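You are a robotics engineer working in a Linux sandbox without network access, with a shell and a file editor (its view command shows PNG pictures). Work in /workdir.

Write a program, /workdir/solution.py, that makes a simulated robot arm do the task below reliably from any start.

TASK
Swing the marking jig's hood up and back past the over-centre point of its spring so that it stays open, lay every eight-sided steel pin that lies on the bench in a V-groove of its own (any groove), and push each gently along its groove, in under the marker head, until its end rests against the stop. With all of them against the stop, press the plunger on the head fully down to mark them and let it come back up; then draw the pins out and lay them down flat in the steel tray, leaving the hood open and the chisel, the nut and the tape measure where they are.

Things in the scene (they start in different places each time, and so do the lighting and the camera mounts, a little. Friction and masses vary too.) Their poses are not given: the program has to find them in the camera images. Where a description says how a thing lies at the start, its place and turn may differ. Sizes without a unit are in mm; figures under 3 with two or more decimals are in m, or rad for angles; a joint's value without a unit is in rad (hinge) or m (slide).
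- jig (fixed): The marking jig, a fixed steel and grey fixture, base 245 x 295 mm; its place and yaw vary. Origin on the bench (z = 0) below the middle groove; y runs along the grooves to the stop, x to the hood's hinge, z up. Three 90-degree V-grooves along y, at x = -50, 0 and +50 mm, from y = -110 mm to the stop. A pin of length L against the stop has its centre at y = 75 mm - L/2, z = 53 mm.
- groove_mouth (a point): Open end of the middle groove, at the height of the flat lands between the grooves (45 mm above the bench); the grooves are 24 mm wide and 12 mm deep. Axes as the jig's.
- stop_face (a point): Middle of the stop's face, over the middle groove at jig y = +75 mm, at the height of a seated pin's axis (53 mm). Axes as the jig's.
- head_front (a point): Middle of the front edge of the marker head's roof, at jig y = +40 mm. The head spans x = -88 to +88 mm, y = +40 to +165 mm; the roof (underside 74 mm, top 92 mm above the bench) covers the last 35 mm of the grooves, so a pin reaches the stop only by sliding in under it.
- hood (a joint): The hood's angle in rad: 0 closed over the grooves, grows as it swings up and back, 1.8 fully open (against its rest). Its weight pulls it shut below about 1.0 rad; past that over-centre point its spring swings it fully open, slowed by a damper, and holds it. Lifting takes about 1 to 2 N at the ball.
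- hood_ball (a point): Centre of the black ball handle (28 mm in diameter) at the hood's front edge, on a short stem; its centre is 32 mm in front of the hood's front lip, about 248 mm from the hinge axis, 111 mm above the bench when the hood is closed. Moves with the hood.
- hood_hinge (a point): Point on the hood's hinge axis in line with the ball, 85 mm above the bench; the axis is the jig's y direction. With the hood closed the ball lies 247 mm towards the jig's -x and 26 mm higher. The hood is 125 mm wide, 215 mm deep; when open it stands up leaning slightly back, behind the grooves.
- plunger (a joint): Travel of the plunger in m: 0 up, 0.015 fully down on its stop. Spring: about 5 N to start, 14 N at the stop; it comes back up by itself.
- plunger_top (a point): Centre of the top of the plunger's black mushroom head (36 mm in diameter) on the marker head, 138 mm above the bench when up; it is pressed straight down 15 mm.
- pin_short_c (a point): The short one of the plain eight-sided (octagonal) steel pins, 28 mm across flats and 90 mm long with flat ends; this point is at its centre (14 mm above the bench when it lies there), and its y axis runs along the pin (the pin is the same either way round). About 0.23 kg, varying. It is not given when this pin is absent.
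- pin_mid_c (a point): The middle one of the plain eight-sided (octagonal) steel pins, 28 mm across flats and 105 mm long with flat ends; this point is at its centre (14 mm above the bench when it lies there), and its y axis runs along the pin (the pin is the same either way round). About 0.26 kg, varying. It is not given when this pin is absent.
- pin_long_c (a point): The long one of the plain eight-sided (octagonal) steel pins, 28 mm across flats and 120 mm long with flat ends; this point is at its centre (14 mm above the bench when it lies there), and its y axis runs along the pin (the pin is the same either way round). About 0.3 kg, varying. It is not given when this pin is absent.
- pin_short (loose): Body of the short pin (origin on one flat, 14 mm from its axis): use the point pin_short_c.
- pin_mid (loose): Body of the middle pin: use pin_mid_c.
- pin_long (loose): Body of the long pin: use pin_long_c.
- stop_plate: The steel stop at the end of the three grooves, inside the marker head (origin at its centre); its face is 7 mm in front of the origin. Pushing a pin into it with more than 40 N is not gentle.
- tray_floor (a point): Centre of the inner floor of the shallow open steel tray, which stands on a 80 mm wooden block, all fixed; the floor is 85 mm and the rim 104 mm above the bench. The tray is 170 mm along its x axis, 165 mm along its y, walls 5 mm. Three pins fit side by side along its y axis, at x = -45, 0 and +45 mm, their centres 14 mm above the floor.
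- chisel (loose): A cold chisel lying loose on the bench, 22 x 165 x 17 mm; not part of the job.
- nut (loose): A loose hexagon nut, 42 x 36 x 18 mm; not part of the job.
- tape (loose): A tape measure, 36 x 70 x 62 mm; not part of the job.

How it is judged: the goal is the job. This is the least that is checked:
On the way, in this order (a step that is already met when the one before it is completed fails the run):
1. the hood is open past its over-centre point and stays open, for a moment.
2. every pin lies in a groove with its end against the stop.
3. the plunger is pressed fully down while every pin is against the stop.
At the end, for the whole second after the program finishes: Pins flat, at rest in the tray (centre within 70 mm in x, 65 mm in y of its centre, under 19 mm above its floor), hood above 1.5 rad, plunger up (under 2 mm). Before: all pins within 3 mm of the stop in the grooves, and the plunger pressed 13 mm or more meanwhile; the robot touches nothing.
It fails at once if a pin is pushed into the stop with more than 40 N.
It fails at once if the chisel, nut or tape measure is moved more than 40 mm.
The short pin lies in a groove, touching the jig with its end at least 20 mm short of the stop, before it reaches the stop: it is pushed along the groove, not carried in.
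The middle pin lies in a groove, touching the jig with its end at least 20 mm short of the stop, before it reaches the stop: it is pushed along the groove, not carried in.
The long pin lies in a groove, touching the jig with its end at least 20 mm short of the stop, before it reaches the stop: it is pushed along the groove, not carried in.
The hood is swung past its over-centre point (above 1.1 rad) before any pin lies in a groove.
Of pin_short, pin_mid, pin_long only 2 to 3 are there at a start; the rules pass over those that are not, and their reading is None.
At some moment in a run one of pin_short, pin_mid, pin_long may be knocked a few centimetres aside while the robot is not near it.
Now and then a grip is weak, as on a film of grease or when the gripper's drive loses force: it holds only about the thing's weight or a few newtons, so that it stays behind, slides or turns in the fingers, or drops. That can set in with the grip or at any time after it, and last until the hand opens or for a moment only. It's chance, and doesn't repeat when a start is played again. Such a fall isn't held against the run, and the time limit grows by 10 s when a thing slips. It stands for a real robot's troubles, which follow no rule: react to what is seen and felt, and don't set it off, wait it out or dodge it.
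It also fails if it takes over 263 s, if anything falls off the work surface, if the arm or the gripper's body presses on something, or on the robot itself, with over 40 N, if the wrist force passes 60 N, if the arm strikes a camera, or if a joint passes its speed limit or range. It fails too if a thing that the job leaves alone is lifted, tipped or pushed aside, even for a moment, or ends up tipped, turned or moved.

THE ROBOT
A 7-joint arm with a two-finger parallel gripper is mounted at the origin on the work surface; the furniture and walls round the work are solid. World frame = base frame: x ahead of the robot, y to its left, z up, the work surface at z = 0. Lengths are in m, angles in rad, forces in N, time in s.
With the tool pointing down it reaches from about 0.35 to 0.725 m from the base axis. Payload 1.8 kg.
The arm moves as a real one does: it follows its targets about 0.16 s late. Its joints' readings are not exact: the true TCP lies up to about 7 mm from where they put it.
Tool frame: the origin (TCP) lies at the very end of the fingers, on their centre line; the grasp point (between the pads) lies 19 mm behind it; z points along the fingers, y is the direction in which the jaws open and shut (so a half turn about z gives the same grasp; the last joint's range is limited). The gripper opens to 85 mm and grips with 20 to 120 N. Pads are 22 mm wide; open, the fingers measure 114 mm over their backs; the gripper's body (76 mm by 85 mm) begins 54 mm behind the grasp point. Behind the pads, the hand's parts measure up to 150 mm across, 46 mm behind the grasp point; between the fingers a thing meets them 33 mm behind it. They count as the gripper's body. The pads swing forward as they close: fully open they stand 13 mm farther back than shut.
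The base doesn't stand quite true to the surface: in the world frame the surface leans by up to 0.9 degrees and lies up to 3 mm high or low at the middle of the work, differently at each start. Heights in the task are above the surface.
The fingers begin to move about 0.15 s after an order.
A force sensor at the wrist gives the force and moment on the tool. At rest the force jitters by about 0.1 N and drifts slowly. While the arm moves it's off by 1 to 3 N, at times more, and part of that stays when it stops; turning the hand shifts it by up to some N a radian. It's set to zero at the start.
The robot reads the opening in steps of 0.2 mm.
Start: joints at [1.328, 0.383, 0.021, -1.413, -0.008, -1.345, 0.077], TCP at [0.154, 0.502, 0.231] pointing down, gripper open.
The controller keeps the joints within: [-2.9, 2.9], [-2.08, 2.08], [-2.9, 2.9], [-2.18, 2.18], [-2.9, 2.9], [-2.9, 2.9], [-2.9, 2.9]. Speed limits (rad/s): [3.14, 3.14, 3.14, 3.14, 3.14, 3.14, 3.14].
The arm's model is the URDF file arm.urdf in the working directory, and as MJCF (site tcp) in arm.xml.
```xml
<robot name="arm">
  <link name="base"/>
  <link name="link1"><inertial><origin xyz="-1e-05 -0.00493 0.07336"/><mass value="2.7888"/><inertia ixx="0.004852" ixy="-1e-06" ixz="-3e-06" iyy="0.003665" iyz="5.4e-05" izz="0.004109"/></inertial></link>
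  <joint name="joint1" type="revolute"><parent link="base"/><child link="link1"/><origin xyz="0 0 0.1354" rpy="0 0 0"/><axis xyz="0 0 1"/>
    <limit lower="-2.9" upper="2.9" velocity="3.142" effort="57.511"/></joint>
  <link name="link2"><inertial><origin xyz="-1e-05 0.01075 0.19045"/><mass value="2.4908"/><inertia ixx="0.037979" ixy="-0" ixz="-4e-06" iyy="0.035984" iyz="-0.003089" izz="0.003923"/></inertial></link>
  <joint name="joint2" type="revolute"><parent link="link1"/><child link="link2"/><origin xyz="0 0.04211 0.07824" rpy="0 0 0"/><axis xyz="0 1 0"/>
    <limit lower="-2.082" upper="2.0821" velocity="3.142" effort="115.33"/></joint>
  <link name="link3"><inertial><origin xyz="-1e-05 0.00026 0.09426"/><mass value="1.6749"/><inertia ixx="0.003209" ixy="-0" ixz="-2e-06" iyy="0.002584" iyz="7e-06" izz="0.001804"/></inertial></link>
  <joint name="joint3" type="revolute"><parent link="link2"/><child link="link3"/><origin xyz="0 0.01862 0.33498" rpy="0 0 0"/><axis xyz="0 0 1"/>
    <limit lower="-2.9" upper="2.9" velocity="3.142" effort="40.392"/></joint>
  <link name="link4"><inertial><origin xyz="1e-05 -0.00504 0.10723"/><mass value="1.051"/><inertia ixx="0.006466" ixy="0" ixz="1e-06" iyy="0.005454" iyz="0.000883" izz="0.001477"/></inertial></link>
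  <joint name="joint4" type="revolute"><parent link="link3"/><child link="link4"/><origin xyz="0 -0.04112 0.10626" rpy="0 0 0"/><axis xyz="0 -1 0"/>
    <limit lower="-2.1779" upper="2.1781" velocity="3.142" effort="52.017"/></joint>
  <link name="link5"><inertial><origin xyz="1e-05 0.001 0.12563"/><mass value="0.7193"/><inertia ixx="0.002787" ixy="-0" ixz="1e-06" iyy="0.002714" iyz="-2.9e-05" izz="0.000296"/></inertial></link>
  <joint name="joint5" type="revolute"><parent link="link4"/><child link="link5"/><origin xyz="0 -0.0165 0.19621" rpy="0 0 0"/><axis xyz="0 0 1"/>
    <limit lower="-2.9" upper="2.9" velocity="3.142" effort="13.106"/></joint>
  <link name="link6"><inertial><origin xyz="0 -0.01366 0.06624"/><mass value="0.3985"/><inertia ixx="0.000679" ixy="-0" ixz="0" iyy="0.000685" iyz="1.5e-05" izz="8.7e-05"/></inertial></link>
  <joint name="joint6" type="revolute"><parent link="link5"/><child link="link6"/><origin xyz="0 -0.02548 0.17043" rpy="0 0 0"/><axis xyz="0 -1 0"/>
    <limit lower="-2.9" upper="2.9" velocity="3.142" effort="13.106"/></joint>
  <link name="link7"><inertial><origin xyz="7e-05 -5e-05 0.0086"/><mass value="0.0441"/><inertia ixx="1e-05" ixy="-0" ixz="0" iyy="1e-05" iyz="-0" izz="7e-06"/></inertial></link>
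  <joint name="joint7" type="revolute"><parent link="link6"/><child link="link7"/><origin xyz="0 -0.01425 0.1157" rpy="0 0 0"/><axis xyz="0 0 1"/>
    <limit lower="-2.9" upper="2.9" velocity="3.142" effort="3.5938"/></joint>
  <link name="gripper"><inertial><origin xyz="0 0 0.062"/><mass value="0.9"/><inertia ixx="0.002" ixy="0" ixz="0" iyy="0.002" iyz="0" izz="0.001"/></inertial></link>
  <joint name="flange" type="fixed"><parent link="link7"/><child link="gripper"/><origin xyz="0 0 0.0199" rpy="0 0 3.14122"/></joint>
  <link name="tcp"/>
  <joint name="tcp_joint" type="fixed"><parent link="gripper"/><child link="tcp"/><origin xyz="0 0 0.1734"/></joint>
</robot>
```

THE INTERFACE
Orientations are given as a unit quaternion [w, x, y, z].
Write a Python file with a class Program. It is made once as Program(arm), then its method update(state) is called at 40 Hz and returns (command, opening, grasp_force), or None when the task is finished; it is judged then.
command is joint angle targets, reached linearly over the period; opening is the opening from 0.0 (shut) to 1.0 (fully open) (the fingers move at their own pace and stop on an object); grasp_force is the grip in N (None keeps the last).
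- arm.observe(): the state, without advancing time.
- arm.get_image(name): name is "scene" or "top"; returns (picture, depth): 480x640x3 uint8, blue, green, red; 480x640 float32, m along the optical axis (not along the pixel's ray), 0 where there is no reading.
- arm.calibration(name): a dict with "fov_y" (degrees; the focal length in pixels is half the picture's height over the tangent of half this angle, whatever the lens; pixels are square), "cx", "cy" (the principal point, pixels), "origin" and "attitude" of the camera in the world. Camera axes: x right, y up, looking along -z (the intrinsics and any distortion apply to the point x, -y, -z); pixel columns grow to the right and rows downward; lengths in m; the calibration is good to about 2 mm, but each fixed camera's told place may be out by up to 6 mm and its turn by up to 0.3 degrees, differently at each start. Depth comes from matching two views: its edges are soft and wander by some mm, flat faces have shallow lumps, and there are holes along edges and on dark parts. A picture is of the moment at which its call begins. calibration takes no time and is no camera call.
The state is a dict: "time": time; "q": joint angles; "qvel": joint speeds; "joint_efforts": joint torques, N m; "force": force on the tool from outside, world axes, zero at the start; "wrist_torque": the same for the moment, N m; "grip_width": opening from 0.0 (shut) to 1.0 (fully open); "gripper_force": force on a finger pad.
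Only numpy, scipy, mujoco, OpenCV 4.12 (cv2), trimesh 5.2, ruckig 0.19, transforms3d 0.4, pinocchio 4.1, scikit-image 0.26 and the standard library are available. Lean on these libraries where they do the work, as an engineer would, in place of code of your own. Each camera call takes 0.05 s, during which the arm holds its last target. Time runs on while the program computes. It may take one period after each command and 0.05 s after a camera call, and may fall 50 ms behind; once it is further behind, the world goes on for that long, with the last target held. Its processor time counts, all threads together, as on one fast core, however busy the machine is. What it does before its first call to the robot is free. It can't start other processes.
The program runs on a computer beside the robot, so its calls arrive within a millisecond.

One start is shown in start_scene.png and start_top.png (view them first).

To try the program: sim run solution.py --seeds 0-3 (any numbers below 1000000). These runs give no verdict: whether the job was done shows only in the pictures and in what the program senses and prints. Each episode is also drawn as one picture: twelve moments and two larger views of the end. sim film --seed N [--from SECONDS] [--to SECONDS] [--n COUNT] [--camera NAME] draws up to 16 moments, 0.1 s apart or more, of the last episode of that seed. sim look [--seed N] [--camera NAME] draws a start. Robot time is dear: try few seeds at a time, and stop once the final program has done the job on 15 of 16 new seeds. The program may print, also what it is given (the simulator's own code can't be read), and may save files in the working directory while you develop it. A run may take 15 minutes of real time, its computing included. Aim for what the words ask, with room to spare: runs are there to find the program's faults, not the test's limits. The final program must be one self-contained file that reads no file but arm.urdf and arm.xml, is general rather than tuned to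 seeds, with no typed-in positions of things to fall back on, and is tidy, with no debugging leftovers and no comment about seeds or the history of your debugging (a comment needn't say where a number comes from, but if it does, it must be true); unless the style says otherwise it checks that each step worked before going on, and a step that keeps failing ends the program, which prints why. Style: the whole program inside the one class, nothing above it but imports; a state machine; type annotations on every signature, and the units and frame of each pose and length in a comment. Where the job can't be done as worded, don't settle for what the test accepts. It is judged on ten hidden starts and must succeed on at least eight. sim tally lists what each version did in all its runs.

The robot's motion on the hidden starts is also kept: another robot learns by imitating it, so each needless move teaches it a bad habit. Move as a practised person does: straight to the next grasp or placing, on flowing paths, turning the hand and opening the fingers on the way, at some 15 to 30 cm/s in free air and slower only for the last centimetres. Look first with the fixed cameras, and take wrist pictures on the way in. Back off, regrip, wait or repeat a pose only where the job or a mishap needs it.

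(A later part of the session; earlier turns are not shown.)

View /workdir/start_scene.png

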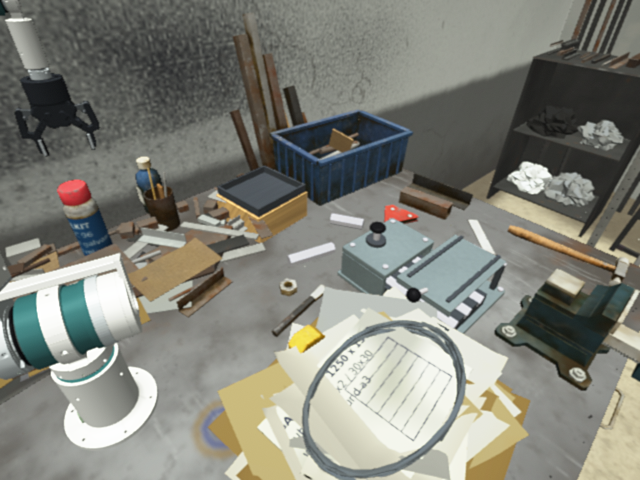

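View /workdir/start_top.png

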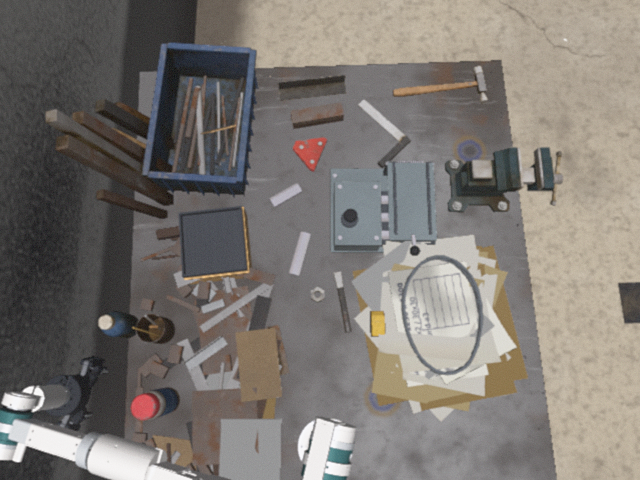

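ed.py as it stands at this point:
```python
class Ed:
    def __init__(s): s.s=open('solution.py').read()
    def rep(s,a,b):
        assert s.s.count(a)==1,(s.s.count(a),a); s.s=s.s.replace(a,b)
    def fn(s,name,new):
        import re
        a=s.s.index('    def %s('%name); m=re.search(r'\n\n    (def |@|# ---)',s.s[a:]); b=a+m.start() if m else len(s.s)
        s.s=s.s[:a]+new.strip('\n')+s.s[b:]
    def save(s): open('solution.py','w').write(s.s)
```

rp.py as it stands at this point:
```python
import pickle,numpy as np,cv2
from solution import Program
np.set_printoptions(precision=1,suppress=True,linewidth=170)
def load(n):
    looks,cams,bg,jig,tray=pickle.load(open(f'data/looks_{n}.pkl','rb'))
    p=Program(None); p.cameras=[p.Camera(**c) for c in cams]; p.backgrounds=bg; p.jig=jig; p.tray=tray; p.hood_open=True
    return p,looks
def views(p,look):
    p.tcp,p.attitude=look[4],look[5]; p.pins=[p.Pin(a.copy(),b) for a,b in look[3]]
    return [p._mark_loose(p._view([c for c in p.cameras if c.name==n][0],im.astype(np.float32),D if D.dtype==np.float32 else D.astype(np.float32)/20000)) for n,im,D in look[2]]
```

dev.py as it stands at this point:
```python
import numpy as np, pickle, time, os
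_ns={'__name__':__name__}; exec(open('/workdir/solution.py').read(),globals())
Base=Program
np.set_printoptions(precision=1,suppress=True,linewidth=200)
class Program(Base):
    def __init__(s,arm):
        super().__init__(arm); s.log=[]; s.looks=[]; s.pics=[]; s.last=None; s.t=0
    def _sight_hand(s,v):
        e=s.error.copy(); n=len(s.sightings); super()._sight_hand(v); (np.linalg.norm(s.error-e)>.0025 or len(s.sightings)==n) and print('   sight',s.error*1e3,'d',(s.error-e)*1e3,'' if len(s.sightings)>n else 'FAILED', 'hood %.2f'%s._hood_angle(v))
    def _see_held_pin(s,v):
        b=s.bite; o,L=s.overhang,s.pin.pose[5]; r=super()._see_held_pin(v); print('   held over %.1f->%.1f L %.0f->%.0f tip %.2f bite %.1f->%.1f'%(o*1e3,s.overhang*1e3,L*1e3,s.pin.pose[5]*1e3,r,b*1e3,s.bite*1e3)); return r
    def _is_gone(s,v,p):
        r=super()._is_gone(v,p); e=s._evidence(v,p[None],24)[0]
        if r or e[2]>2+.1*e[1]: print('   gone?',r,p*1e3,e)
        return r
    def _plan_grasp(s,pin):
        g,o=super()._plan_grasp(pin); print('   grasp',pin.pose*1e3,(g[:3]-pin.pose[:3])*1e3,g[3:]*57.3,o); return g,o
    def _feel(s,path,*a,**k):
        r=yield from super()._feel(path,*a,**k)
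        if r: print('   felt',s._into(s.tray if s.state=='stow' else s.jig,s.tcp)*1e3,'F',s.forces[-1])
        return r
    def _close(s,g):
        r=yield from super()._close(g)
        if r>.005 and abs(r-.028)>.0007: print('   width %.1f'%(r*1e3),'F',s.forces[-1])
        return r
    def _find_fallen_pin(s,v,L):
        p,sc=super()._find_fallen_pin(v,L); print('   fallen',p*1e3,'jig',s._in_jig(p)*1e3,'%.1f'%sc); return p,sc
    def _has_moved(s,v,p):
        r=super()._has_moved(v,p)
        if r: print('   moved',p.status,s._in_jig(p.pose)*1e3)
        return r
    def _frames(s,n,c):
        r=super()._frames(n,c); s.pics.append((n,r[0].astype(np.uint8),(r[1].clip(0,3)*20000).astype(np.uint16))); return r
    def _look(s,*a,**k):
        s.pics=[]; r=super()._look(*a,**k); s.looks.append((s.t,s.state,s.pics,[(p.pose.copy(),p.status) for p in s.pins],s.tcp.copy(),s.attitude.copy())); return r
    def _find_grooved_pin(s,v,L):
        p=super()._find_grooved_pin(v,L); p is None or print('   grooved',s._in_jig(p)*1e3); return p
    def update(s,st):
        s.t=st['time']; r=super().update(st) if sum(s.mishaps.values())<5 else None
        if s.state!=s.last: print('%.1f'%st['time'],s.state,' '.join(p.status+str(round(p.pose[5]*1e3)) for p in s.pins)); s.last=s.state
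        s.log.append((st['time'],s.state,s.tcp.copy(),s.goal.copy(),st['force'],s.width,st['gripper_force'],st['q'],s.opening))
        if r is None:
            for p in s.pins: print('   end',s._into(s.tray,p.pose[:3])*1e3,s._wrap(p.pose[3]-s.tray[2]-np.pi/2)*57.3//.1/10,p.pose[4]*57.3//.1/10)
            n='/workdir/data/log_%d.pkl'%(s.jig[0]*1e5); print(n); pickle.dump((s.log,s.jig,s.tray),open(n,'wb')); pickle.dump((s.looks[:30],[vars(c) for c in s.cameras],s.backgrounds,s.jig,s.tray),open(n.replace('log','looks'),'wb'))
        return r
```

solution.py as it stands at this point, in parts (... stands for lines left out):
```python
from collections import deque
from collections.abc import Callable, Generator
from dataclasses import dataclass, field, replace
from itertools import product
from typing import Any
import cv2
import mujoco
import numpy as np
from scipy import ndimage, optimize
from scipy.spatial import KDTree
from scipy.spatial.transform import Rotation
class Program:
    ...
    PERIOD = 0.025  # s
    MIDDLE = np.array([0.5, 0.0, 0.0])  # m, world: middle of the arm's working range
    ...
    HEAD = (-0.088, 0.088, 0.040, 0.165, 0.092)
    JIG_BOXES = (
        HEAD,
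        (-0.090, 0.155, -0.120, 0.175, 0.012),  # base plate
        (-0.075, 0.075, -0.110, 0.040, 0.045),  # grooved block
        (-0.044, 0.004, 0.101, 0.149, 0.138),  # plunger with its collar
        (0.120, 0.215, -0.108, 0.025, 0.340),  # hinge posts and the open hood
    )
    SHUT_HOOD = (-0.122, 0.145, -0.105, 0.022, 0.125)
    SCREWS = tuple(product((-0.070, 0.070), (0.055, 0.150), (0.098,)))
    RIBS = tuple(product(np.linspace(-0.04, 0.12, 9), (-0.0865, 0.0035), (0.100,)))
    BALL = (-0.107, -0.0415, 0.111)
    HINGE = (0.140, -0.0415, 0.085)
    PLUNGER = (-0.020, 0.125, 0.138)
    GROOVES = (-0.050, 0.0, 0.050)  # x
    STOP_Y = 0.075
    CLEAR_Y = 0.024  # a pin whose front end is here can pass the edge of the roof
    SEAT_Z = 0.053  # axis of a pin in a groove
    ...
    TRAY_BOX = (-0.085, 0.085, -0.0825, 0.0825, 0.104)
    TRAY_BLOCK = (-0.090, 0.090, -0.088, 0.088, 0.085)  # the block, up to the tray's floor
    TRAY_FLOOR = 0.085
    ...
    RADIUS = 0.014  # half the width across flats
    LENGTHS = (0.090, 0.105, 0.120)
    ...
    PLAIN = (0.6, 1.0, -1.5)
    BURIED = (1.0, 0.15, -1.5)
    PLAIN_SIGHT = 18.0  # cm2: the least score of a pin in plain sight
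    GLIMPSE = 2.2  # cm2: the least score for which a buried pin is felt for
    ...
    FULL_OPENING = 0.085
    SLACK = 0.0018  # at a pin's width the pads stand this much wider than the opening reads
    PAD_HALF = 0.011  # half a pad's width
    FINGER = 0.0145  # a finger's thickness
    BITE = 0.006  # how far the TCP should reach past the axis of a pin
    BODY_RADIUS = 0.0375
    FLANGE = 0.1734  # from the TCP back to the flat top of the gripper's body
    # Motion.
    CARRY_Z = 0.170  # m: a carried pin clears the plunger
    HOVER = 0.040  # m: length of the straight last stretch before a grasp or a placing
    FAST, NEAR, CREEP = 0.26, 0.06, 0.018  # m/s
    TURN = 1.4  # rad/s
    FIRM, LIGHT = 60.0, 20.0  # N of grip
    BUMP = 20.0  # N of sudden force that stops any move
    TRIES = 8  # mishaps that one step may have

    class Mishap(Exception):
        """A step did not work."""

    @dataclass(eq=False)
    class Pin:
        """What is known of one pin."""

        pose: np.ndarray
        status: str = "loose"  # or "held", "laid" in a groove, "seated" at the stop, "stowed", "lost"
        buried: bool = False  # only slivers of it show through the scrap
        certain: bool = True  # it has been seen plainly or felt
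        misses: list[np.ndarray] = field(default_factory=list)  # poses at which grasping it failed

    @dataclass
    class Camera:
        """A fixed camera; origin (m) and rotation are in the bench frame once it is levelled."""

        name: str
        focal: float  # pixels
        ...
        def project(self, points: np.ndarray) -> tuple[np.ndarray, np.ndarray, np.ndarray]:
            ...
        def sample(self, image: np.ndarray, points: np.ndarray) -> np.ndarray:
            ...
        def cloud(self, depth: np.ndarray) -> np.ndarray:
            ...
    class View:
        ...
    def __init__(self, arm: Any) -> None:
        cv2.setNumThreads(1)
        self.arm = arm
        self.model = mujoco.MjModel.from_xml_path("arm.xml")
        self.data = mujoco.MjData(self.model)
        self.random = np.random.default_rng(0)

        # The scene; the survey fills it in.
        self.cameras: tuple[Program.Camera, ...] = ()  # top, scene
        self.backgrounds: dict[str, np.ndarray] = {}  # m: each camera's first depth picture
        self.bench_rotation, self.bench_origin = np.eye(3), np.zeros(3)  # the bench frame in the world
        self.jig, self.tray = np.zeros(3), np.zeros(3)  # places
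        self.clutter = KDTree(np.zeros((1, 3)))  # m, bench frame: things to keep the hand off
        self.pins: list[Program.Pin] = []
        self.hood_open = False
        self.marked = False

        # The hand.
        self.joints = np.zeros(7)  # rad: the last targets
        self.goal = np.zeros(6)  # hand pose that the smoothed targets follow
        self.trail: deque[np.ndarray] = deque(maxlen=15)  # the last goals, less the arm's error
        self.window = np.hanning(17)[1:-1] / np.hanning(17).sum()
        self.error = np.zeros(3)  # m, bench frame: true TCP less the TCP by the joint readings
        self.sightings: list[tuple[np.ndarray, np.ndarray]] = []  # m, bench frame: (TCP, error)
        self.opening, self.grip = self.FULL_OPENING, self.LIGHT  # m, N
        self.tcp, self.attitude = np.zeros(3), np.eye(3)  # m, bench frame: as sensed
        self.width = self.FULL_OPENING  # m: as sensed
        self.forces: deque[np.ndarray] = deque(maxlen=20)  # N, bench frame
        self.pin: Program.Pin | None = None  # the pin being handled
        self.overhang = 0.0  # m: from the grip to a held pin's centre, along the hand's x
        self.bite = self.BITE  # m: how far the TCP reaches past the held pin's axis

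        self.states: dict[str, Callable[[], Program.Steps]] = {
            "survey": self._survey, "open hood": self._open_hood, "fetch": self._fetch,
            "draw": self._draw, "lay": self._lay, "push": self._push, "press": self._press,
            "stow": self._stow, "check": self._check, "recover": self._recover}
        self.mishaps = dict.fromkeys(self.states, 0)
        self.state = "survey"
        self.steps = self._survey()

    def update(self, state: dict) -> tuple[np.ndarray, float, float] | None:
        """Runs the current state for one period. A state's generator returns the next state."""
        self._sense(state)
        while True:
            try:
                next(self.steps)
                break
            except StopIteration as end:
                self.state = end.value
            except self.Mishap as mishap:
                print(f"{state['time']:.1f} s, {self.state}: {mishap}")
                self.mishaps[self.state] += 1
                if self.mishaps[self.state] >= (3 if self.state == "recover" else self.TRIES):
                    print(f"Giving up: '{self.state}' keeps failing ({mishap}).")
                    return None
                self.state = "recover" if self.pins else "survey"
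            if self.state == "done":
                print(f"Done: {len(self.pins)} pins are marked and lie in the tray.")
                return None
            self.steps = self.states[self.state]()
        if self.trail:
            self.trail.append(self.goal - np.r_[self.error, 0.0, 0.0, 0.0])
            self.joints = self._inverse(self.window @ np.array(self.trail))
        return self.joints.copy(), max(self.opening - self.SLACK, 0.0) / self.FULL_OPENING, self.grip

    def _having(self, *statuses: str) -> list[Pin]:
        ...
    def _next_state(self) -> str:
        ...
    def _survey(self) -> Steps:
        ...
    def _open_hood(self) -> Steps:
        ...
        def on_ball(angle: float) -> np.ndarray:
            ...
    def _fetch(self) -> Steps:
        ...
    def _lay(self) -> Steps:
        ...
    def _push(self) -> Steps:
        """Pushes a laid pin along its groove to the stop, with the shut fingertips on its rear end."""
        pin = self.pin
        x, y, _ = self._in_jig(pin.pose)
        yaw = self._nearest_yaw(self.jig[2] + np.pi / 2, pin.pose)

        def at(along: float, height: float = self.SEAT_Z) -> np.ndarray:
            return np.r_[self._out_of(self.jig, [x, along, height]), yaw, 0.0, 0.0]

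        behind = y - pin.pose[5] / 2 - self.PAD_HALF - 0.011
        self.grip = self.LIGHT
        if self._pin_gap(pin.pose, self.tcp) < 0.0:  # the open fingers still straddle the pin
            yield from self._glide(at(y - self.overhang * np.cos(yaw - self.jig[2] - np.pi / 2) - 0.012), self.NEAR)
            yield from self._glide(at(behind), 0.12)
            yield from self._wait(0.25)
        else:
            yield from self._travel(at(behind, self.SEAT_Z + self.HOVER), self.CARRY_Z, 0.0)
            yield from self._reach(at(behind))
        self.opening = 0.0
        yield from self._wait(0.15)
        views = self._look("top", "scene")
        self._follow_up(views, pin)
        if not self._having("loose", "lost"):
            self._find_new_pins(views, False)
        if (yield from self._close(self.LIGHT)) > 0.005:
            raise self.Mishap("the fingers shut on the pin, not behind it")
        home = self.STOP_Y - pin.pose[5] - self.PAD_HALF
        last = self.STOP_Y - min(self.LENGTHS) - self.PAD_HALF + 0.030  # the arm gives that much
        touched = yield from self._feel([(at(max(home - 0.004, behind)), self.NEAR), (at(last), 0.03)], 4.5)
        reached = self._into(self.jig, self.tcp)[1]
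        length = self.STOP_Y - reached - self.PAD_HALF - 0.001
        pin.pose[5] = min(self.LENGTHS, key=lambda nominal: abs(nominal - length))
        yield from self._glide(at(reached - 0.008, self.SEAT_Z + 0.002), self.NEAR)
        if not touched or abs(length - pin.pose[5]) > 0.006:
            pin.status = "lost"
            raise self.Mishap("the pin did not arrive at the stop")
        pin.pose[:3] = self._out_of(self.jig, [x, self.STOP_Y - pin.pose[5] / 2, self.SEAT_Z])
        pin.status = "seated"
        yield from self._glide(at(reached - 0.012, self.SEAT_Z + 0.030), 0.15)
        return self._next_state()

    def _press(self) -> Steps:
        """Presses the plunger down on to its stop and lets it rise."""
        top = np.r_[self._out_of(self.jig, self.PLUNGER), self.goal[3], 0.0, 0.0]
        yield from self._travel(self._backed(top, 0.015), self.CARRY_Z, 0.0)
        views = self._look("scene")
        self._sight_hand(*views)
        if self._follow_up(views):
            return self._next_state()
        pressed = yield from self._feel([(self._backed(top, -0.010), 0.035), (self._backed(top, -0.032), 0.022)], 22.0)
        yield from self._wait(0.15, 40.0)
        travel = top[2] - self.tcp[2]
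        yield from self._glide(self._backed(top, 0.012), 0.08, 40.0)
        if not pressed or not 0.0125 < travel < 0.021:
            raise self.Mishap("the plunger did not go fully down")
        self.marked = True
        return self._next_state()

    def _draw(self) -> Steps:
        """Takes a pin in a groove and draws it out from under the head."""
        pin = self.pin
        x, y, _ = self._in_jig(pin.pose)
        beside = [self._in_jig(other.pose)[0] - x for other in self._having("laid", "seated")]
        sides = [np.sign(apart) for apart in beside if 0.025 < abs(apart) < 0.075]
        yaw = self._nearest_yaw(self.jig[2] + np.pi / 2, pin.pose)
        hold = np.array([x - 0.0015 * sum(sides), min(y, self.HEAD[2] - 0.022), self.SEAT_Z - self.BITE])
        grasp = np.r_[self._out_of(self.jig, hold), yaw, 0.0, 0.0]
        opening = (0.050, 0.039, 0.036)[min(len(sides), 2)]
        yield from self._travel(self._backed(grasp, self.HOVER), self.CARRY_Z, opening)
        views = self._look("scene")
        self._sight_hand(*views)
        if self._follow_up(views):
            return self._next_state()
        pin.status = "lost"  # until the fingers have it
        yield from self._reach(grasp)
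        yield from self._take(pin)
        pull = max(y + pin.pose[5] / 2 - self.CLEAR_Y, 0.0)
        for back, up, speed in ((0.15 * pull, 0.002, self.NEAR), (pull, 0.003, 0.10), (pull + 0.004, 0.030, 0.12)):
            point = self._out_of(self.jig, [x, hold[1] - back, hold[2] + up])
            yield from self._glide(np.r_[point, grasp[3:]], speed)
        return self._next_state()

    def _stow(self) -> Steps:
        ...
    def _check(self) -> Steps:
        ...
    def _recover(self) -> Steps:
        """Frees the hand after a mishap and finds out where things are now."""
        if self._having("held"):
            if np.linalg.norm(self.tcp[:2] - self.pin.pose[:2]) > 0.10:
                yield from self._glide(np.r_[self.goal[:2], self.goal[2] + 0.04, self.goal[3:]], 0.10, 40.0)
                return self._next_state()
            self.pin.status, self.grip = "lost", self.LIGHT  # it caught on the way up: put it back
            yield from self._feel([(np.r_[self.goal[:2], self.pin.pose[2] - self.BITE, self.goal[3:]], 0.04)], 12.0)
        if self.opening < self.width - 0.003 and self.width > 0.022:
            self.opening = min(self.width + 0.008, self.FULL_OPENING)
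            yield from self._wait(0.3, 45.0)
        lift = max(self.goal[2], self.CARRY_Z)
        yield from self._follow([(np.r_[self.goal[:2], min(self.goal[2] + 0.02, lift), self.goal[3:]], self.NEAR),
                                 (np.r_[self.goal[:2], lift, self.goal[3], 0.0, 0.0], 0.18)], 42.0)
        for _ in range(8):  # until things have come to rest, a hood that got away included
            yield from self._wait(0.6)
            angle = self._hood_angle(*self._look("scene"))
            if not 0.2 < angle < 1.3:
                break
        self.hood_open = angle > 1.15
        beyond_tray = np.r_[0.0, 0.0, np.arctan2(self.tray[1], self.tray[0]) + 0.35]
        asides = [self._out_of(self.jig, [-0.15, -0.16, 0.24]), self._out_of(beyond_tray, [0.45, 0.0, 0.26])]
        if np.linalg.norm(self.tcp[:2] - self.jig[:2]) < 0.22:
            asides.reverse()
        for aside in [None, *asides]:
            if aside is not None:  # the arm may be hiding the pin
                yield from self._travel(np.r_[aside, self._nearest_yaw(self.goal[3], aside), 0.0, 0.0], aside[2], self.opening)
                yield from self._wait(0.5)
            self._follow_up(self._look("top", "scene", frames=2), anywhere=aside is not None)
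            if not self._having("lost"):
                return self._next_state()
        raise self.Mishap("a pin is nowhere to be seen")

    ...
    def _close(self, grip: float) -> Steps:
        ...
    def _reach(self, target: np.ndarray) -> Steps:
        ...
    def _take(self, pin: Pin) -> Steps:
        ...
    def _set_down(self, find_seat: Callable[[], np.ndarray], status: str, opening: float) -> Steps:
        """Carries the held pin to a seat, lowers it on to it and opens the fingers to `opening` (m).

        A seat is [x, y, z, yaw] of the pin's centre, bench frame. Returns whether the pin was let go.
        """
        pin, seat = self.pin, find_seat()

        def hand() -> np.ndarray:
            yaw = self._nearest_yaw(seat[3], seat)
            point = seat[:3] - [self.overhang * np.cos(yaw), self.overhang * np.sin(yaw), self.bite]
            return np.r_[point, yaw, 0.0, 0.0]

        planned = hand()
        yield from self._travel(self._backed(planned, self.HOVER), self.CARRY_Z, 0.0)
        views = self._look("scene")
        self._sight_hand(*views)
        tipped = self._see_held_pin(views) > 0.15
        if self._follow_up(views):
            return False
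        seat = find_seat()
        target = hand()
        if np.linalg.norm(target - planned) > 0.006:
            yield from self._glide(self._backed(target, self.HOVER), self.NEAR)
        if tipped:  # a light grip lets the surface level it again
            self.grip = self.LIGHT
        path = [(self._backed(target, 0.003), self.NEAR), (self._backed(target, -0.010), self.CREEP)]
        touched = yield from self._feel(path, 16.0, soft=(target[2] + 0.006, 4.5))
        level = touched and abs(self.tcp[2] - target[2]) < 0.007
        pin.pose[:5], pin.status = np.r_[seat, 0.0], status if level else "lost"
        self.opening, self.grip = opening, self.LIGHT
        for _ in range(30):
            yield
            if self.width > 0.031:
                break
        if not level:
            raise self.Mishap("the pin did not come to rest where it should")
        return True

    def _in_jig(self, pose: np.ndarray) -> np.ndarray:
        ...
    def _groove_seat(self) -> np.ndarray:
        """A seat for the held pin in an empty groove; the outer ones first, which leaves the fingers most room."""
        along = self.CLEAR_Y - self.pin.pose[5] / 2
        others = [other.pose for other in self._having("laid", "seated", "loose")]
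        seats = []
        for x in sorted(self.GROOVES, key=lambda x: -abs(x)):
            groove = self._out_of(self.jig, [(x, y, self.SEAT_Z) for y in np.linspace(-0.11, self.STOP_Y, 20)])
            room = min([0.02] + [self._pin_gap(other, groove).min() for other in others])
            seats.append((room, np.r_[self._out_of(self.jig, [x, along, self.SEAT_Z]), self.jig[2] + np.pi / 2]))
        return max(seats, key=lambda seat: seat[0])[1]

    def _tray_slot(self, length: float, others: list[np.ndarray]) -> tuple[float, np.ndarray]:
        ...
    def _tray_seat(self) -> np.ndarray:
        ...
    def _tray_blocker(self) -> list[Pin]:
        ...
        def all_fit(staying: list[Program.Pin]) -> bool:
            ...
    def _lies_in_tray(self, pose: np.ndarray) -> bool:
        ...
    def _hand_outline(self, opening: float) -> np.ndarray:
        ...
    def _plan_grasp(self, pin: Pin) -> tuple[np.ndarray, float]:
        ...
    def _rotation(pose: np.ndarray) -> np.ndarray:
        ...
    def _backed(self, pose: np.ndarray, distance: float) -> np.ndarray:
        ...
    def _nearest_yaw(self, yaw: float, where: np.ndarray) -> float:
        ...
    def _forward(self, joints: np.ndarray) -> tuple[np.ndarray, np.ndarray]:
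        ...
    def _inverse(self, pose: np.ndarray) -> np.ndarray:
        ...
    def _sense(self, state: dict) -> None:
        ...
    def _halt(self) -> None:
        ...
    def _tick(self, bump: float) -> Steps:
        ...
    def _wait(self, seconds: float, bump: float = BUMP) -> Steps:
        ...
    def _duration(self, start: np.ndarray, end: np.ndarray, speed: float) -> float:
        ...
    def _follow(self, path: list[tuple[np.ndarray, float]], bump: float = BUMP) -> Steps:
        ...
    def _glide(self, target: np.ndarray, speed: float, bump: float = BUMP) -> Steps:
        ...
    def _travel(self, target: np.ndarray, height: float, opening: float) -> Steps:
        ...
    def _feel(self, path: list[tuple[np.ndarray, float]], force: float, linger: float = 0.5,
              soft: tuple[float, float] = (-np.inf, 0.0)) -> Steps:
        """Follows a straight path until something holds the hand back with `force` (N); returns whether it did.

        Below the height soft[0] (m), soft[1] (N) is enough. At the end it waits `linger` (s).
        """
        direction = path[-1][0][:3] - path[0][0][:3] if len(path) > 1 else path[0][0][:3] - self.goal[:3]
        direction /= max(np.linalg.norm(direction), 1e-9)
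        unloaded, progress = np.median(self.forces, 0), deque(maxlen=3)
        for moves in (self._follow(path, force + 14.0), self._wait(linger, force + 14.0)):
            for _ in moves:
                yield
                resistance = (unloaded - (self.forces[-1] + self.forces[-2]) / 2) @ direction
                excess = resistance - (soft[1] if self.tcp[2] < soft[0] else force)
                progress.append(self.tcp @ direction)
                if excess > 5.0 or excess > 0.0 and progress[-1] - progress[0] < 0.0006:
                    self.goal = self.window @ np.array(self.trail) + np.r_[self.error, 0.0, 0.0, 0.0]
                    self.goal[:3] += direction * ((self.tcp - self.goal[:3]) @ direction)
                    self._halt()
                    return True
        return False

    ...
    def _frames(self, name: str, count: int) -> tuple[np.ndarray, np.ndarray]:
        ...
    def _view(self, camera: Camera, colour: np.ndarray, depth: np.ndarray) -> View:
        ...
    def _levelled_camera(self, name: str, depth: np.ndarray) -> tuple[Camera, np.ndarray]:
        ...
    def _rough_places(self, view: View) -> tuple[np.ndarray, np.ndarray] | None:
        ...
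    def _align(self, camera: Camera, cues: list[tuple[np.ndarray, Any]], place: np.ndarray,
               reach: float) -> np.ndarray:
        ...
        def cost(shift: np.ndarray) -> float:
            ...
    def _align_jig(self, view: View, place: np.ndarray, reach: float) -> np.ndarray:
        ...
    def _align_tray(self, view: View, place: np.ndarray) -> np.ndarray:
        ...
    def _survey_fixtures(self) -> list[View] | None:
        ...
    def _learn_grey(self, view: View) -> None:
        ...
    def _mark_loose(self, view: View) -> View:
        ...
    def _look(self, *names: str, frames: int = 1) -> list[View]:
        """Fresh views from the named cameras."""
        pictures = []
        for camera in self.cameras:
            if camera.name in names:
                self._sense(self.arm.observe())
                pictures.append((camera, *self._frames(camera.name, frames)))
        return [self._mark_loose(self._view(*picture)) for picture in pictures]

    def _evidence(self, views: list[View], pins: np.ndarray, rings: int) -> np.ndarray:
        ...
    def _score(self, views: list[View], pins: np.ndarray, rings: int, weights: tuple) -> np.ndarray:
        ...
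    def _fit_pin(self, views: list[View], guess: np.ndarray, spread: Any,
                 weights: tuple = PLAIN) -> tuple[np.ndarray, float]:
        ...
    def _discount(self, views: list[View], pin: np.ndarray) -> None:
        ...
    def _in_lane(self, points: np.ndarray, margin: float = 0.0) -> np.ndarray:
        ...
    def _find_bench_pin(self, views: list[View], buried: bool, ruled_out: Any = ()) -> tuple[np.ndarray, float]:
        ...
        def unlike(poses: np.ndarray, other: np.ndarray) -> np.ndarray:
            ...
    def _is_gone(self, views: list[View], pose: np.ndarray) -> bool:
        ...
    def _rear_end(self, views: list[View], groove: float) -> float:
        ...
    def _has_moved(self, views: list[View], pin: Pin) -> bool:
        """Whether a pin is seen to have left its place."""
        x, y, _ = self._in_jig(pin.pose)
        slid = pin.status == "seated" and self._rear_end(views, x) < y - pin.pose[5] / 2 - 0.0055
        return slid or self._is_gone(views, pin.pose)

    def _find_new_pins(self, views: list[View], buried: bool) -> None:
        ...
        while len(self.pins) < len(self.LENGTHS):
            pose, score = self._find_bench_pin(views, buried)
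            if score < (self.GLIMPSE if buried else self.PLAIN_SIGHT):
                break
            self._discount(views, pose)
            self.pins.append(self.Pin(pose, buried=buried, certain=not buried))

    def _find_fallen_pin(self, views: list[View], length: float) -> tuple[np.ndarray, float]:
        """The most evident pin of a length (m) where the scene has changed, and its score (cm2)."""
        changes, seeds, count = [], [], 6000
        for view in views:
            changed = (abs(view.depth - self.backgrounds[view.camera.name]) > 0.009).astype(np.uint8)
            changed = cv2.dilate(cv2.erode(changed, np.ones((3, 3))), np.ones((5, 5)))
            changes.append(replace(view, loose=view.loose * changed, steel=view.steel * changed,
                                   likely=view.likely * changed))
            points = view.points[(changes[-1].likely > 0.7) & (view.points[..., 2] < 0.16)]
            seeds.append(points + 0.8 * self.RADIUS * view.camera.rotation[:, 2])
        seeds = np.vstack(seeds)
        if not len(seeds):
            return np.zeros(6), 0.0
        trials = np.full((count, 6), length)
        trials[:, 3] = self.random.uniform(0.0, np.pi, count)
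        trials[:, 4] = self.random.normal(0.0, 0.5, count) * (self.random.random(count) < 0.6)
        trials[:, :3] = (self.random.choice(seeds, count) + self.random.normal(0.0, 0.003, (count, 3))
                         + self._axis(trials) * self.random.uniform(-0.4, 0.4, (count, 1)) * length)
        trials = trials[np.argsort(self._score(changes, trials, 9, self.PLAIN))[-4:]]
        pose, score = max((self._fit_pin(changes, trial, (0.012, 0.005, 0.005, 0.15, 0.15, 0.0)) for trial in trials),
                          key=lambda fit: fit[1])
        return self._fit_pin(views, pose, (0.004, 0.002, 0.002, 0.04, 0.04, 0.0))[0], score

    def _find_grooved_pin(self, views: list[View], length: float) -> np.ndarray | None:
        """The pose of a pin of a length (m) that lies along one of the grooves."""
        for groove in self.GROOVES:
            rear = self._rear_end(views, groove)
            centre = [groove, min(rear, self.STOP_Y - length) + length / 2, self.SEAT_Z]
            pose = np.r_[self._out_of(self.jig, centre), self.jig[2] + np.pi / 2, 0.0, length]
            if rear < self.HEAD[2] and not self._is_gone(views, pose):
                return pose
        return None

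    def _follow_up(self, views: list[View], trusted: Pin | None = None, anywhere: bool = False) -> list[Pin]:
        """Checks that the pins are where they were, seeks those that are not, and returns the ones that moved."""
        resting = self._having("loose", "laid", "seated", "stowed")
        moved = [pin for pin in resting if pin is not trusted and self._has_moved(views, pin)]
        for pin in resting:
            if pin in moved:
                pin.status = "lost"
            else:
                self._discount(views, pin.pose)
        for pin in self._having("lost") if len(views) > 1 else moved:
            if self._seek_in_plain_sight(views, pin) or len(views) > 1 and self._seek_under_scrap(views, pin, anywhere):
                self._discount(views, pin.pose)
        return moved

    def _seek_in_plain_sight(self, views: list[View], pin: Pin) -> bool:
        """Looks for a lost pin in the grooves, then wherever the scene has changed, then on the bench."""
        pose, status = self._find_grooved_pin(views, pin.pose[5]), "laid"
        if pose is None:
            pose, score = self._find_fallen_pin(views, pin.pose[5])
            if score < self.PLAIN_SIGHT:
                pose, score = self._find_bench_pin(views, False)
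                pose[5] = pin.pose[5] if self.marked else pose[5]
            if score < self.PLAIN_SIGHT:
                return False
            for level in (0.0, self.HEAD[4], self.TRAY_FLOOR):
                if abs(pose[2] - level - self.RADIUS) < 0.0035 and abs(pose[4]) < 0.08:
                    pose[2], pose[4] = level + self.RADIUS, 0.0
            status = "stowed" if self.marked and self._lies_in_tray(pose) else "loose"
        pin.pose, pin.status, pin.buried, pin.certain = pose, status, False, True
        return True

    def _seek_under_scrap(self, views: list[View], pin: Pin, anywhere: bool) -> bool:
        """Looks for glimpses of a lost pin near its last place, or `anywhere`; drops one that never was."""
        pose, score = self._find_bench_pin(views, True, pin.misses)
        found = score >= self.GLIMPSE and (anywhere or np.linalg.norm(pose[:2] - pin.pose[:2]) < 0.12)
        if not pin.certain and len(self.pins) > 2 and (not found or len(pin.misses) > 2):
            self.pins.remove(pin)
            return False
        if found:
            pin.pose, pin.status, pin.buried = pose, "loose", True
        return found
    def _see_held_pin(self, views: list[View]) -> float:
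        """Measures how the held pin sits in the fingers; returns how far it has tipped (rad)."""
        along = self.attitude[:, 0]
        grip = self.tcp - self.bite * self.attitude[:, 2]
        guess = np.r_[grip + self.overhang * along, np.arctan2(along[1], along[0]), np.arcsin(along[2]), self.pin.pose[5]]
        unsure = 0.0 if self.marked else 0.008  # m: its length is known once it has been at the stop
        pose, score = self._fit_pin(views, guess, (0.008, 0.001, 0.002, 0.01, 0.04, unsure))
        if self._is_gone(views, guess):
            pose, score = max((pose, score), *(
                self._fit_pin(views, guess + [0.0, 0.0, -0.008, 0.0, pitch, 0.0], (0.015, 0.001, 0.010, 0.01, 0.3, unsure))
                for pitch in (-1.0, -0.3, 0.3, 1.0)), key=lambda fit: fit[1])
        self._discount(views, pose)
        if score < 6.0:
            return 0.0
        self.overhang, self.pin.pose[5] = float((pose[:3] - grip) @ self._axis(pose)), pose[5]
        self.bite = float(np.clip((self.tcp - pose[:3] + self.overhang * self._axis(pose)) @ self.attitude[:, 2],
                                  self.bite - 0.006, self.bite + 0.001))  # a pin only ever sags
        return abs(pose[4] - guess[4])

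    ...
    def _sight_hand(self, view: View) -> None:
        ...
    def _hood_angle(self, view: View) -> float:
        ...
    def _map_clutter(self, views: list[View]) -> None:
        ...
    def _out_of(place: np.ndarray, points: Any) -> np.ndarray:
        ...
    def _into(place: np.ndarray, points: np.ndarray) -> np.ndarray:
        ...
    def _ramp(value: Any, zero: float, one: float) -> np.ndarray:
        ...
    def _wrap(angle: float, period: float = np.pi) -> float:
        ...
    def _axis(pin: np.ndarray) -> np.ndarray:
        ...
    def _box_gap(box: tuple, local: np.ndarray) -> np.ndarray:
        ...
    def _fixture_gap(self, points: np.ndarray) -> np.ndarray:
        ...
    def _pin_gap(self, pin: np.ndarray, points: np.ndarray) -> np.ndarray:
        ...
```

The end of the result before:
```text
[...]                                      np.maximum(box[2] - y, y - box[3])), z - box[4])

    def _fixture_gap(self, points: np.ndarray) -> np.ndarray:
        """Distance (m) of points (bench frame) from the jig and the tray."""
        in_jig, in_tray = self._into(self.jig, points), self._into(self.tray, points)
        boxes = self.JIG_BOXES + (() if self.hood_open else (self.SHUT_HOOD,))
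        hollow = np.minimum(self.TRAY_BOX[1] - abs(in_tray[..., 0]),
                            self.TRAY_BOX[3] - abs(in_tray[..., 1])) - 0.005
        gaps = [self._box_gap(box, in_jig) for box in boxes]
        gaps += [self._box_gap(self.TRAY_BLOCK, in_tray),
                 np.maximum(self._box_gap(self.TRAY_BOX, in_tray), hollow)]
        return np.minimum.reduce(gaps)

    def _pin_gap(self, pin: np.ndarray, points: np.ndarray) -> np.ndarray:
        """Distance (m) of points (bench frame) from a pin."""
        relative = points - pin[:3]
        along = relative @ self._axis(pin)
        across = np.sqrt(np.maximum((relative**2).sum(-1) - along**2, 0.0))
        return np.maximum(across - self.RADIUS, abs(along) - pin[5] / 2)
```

```bash
cd /workdir && cp solution.py sol_v8.py && cat > fx.py <<'EOF'
from ed import Ed
e=Ed()
e.rep('''        certain: bool = True  # it has been seen plainly or felt
''','''        certain: bool = True  # it has been seen plainly or felt
        measured: bool = False  # its length has been felt against the stop
''')
e.rep('''        pin.status = "seated"
''','''        pin.status, pin.measured = "seated", True
''')
e.rep('''        unsure = 0.0 if self.marked else 0.008  # m: its length is known once it has been at the stop
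''','''        unsure = 0.0 if self.pin.measured else 0.008  # m: spread of its length
''')
e.rep('''    TRIES = 8  # mishaps that one step may have
''','''
    TRIES = 8  # mishaps that one state may have
    VISITS = 25  # times that one state may be entered
''')
e.rep('''        self.mishaps = dict.fromkeys(self.states, 0)
''','''        self.mishaps, self.visits = dict.fromkeys(self.states, 0), dict.fromkeys(self.states, 0)
''')
e.rep('''            self.steps = self.states[self.state]()
''','''            self.visits[self.state] += 1
            if self.visits[self.state] > self.VISITS:
                print(f"Giving up: '{self.state}' comes round again and again.")
                return None
            self.steps = self.states[self.state]()
''')
e.rep('''        if self._follow_up(views):
            return False
        seat = find_seat()
        target = hand()
        if np.linalg.norm(target - planned) > 0.006:
''','''        if self._follow_up(views):  # a pin has moved, perhaps into the way
            if np.linalg.norm(find_seat() - seat) > 0.006 or status == "stowed" and self._tray_blocker():
                return False
        seat = find_seat()
        target = hand()
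        if np.linalg.norm(target - planned) > 0.006:
''')
e.rep('''"""A seat for the held pin in an empty groove; the outer ones first, which leaves the fingers most room."""''',
'''"""A seat for the held pin in an empty groove, the nearest to the hinge."""''')
e.rep("for x in sorted(self.GROOVES, key=lambda x: -abs(x)):","for x in reversed(self.GROOVES):")
e.rep('''        pull = max(y + pin.pose[5] / 2 - self.CLEAR_Y, 0.0)
''','''        pull = self.STOP_Y - self.CLEAR_Y if y + pin.pose[5] / 2 > self.CLEAR_Y + 0.002 else 0.0
''')
e.fn('_rear_end','''
    def _rear_end(self, view: View, groove: float) -> float:
        """Jig y (m) at which the top flat of a pin begins in the groove at jig x = `groove`; inf if none shows."""
        top_flat = abs(view.points[..., 2] - self.SEAT_Z - self.RADIUS) < 0.006
        x, y, _ = self._into(self.jig, view.points[top_flat & (view.loose > 0.5)]).T
        y = np.sort(y[(abs(x - groove) < 0.008) & (y > -0.14) & (y < self.HEAD[2])])
        dense = y[:-4][y[4:] - y[:-4] < 0.006]  # stray points do not count
        run = max(np.split(dense, np.flatnonzero(np.diff(dense) > 0.006) + 1), key=len)
        return float(run[0]) if len(run) > 15 else np.inf
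''')
e.rep('self._rear_end(views, x) < y - pin.pose[5] / 2 - 0.0055','self._rear_end(views[-1], x) < y - pin.pose[5] / 2 - 0.008')
e.rep('rear = self._rear_end(views, groove)','rear = self._rear_end(views[-1], groove)')
e.rep('''"""Fresh views from the named cameras."""''','''"""Fresh views from the named cameras; the scene camera's comes last."""''')
e.rep('''    def _find_fallen_pin(self, views: list[View], length: float) -> tuple[np.ndarray, float]:
        """The most evident pin of a length (m) where the scene has changed, and its score (cm2)."""
        changes, seeds, count = [], [], 6000
''','''    def _find_fallen_pin(self, views: list[View]) -> tuple[np.ndarray, float]:
        """The most evident pin where the scene has changed, and its score (cm2)."""
        changes, seeds, count, length = [], [], 6000, min(self.LENGTHS)
''')
e.rep("(0.012, 0.005, 0.005, 0.15, 0.15, 0.0)) for trial in trials)","(0.012, 0.005, 0.005, 0.15, 0.15, 0.015)) for trial in trials)")
e.rep("(0.004, 0.002, 0.002, 0.04, 0.04, 0.0))[0], score","(0.004, 0.002, 0.002, 0.04, 0.04, 0.008))[0], score")
e.fn('_seek_in_plain_sight','''
    def _seek_in_plain_sight(self, views: list[View], pin: Pin) -> bool:
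        """Looks for a lost pin in the grooves, then wherever the scene has changed, then on the bench."""
        pose = self._find_grooved_pin(views, pin.pose[5])
        if pose is None:
            pose, score = self._find_fallen_pin(views)
            if score < self.PLAIN_SIGHT:
                pose, score = self._find_bench_pin(views, False)
            if score < self.PLAIN_SIGHT:
                return False
        for level in (0.0, self.HEAD[4], self.TRAY_FLOOR):
            if abs(pose[2] - level - self.RADIUS) < 0.0035 and abs(pose[4]) < 0.08:
                pose[2], pose[4] = level + self.RADIUS, 0.0
        pin.status = "stowed" if self.marked and self._lies_in_tray(pose) else "loose"
        x, y, z = self._in_jig(pose)
        groove, heading = min(self.GROOVES, key=lambda groove: abs(groove - x)), self.jig[2] + np.pi / 2
        if (abs(np.array([x - groove, y, z - self.SEAT_Z, self._wrap(pose[3] - heading), pose[4]]))
                < [0.006, 0.11, 0.005, 0.10, 0.10]).all():
            pose, pin.status = np.r_[self._out_of(self.jig, [groove, y, self.SEAT_Z]), heading, 0.0, pose[5]], "laid"
        pin.pose, pin.buried, pin.certain, pin.measured = pose, False, True, False
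        return True
''')
e.rep('''        return moved

''','''        return [pin for pin, (status, pose) in moved.items() if pin.status != status
                or np.linalg.norm(pin.pose[:3] - pose[:3]) > 0.004 or abs(self._wrap(pin.pose[3] - pose[3])) > 0.08]

''')
e.rep('''        moved = [pin for pin in resting if pin is not trusted and self._has_moved(views, pin)]
''','''        moved = {pin: (pin.status, pin.pose) for pin in resting if pin is not trusted and self._has_moved(views, pin)}
''')
e.rep('''              soft: tuple[float, float] = (-np.inf, 0.0)) -> Steps:''','''              soft: tuple[float, float] = (-np.inf, 0.0), bump: float = 30.0) -> Steps:''')
e.rep("(self._follow(path, force + 14.0), self._wait(linger, force + 14.0))","(self._follow(path, bump), self._wait(linger, bump))")
e.rep("self.pin.pose[2] - self.BITE, self.goal[3:]], 0.04)], 12.0)","self.pin.pose[2] - self.BITE, self.goal[3:]], 0.04)], 12.0, bump=42.0)")
e.rep("(self._backed(top, -0.032), 0.022)], 22.0)","(self._backed(top, -0.032), 0.022)], 22.0, bump=36.0)")
e.rep("soft: tuple[float, float] = (-np.inf, 0.0), bump: float = 30.0)","soft: tuple[float, float] = (-np.inf, 0.0), bump: float = BUMP)")
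e.rep("soft=(target[2] + 0.006, 4.5))","soft=(target[2] + 0.006, 4.5), bump=30.0)")
e.save()
EOF
python fx.py
sed -i 's/def _find_fallen_pin(s,v,L):/def _find_fallen_pin(s,v):/; s/super()._find_fallen_pin(v,L)/super()._find_fallen_pin(v)/' dev.py drop.py
cat > t1.py <<'EOF'
from rp import *
for n in (56054,56737,57281,56887):
    p,looks=load(n); print(n)
    for l in looks:
        V=views(p,l)
        s=[(q.status,round(p._in_jig(q.pose)[0]*1e3),round((p._in_jig(q.pose)[1]-q.pose[5]/2)*1e3)) for q in p.pins if q.status in('laid','seated')]
        print(' %.1f'%l[0],l[1],np.array([p._rear_end(V[-1],g) for g in p.GROOVES])*1e3,s)
EOF
OMP_NUM_THREADS=1 python t1.py; ls -t *.png | head -30
```

```text
56054
 4.0 open hood [inf inf inf] []
 8.1 open hood [inf inf inf] []
 10.5 fetch [inf inf inf] []
 14.1 lay [inf inf inf] []
 16.6 push [-42.2   inf   inf] [('laid', -50, -79)]
 21.1 fetch [-29.6   inf   inf] [('seated', -50, -30)]
 24.9 recover [-31.3   inf   inf] [('seated', -50, -30)]
 24.9 recover [-29.9   inf   inf] [('seated', -50, -30)]
 27.4 push [-12.9   inf   inf] [('laid', -50, -38)]
 31.2 fetch [-30.1   inf   inf] [('seated', -50, -30)]
 36.1 recover [ -30.9    inf -111.7] [('seated', -50, -30)]
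 36.1 recover [ -31.1    inf -111.5] [('seated', -50, -30)]
 38.4 push [ -30.6    inf -114.2] [('seated', -50, -30), ('laid', 50, -111)]
 43.5 push [-7. inf inf] [('laid', -50, -38), ('seated', 50, -15)]
 46.1 press [-30.2   inf -16. ] [('seated', -50, -30), ('seated', 50, -15)]
 49.0 draw [-31.    inf -15.8] [('seated', -50, -30), ('seated', 50, -15)]
 49.9 fetch [-30.4   inf -15.3] [('seated', 50, -15)]
 53.6 recover [-36.5   inf -15.2] [('seated', 50, -15)]
 53.6 recover [-35.7   inf -15.3] [('seated', 50, -15)]
 54.4 draw [-36.7   inf -15.6] [('laid', -50, -36), ('seated', 50, -15)]
 58.8 recover [  inf   inf -15.9] [('seated', 50, -15)]
 58.8 recover [  inf   inf -15.5] [('seated', 50, -15)]
 59.9 fetch [  inf   inf -15.9] [('seated', 50, -15)]
 62.9 stow [  inf   inf -16.5] [('seated', 50, -15)]
 67.0 draw [  inf   inf -15.9] [('seated', 50, -15)]
 71.6 stow [inf inf inf] []
 74.1 check [inf inf inf] []
56737
 4.2 open hood [inf inf inf] []
 8.3 open hood [inf inf inf] []
 10.6 fetch [inf inf inf] []
 14.3 lay [inf inf inf] []
 16.7 push [-85.4   inf   inf] [('laid', -50, -95)]
 21.1 fetch [-44.1   inf   inf] [('seated', -50, -45)]
 25.7 recover [-43.5   inf   inf] [('seated', -50, -45)]
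 25.7 recover [-44.1   inf   inf] [('seated', -50, -45)]
 26.4 fetch [-44.5   inf   inf] [('seated', -50, -45)]
 29.0 lay [-44.3   inf   inf] [('seated', -50, -45)]
 31.6 push [-45.1   inf -34.4] [('seated', -50, -45), ('laid', 50, -66)]
 36.3 fetch [-43.7   inf -14.6] [('seated', -50, -45), ('seated', 50, -15)]
 40.1 lay [-44.2   inf -13.8] [('seated', -50, -45), ('seated', 50, -15)]
 42.8 push [-43.6 -75.6 -15.1] [('seated', -50, -45), ('laid', 0, -81), ('seated', 50, -15)]
 46.1 press [-43.5 -28.9 -13.1] [('seated', -50, -45), ('seated', 0, -30), ('seated', 50, -15)]
 49.0 draw [-44.9 -29.5 -14.4] [('seated', -50, -45), ('seated', 0, -30), ('seated', 50, -15)]
 53.6 stow [  inf -29.8 -14.7] [('seated', 0, -30), ('seated', 50, -15)]
 55.4 recover [  inf -28.7 -13.4] [('seated', 0, -30), ('seated', 50, -15)]
 55.4 recover [  inf -30.1 -14.4] [('seated', 0, -30), ('seated', 50, -15)]
 57.8 draw [  inf -30.8 -13.5] [('seated', 0, -30), ('seated', 50, -15)]
 63.3 recover [  inf   inf -14.3] [('seated', 50, -15)]
 63.3 recover [  inf   inf -14.6] [('seated', 50, -15)]
 65.1 fetch [  inf   inf -14.4] [('seated', 50, -15)]
 68.3 stow [  inf   inf -13.7] [('seated', 50, -15)]
 72.3 draw [  inf   inf -14.2] [('seated', 50, -15)]
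 76.9 stow [inf inf inf] []
 79.5 check [inf inf inf] []
57281
 4.2 open hood [inf inf inf] []
 8.2 open hood [inf inf inf] []
 10.8 fetch [inf inf inf] []
 14.8 recover [inf inf inf] []
 14.8 recover [inf inf inf] []
 17.1 fetch [inf inf inf] []
 18.5 fetch [inf inf inf] []
 21.0 recover [inf inf inf] []
 21.0 recover [inf inf inf] []
 22.3 fetch [inf inf inf] []
 25.9 recover [inf inf inf] []
 25.9 recover [inf inf inf] []
 27.9 fetch [inf inf inf] []
 31.5 lay [inf inf inf] []
 31.7 lay [inf inf inf] []
 31.7 lay [inf inf inf] []
 31.8 lay [inf inf inf] []
 31.9 lay [inf inf inf] []
 32.1 lay [inf inf inf] []
 32.1 lay [inf inf inf] []
 32.2 lay [inf inf inf] []
 32.4 lay [inf inf inf] []
 32.5 lay [inf inf inf] []
 32.6 lay [inf inf inf] []
 32.7 lay [inf inf inf] []
 32.9 lay [inf inf inf] []
 33.0 lay [inf inf inf] []
 33.1 lay [inf inf inf] []
 33.3 lay [inf inf inf] []
 33.4 lay [inf inf inf] []
56887
 4.2 open hood [inf inf inf] []
 8.2 open hood [inf inf inf] []
 10.5 fetch [inf inf inf] []
 14.3 recover [inf inf inf] []
 14.3 recover [inf inf inf] []
 16.6 fetch [inf inf inf] []
 20.1 lay [inf inf inf] []
 21.8 recover [inf inf inf] []
 21.8 recover [inf inf inf] []
 25.5 recover [inf inf inf] []
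 29.3 recover [inf inf inf] []
 30.3 recover [inf inf inf] []
 30.3 recover [inf inf inf] []
 34.2 recover [inf inf inf] []
 38.0 recover [inf inf inf] []
 39.2 recover [inf inf inf] []
 39.2 recover [inf inf inf] []
 43.1 recover [inf inf inf] []
 45.7 fetch [inf inf inf] []
 49.6 lay [inf inf inf] []
 52.1 push [-74.5   inf   inf] [('laid', -50, -80)]
 56.8 fetch [-29.9   inf   inf] [('seated', -50, -30)]
 61.0 lay [-29.1   inf   inf] [('seated', -50, -30)]
 61.9 lay [-29.7   inf   inf] [('seated', -50, -30)]
 64.9 recover [-29.7   inf -95.2] [('seated', -50, -30), ('laid', 50, -93)]
 64.9 recover [-28.5   inf -94.5] [('seated', -50, -30), ('laid', 50, -93)]
 68.8 recover [-29.2   inf -95.2] [('seated', -50, -30), ('laid', 50, -93)]
 72.5 recover [-29.    inf -94.5] [('seated', -50, -30), ('laid', 50, -93)]
m.png
m0.png
m3.png
m2.png
m1.png
start_scene.png
start_top.png
```

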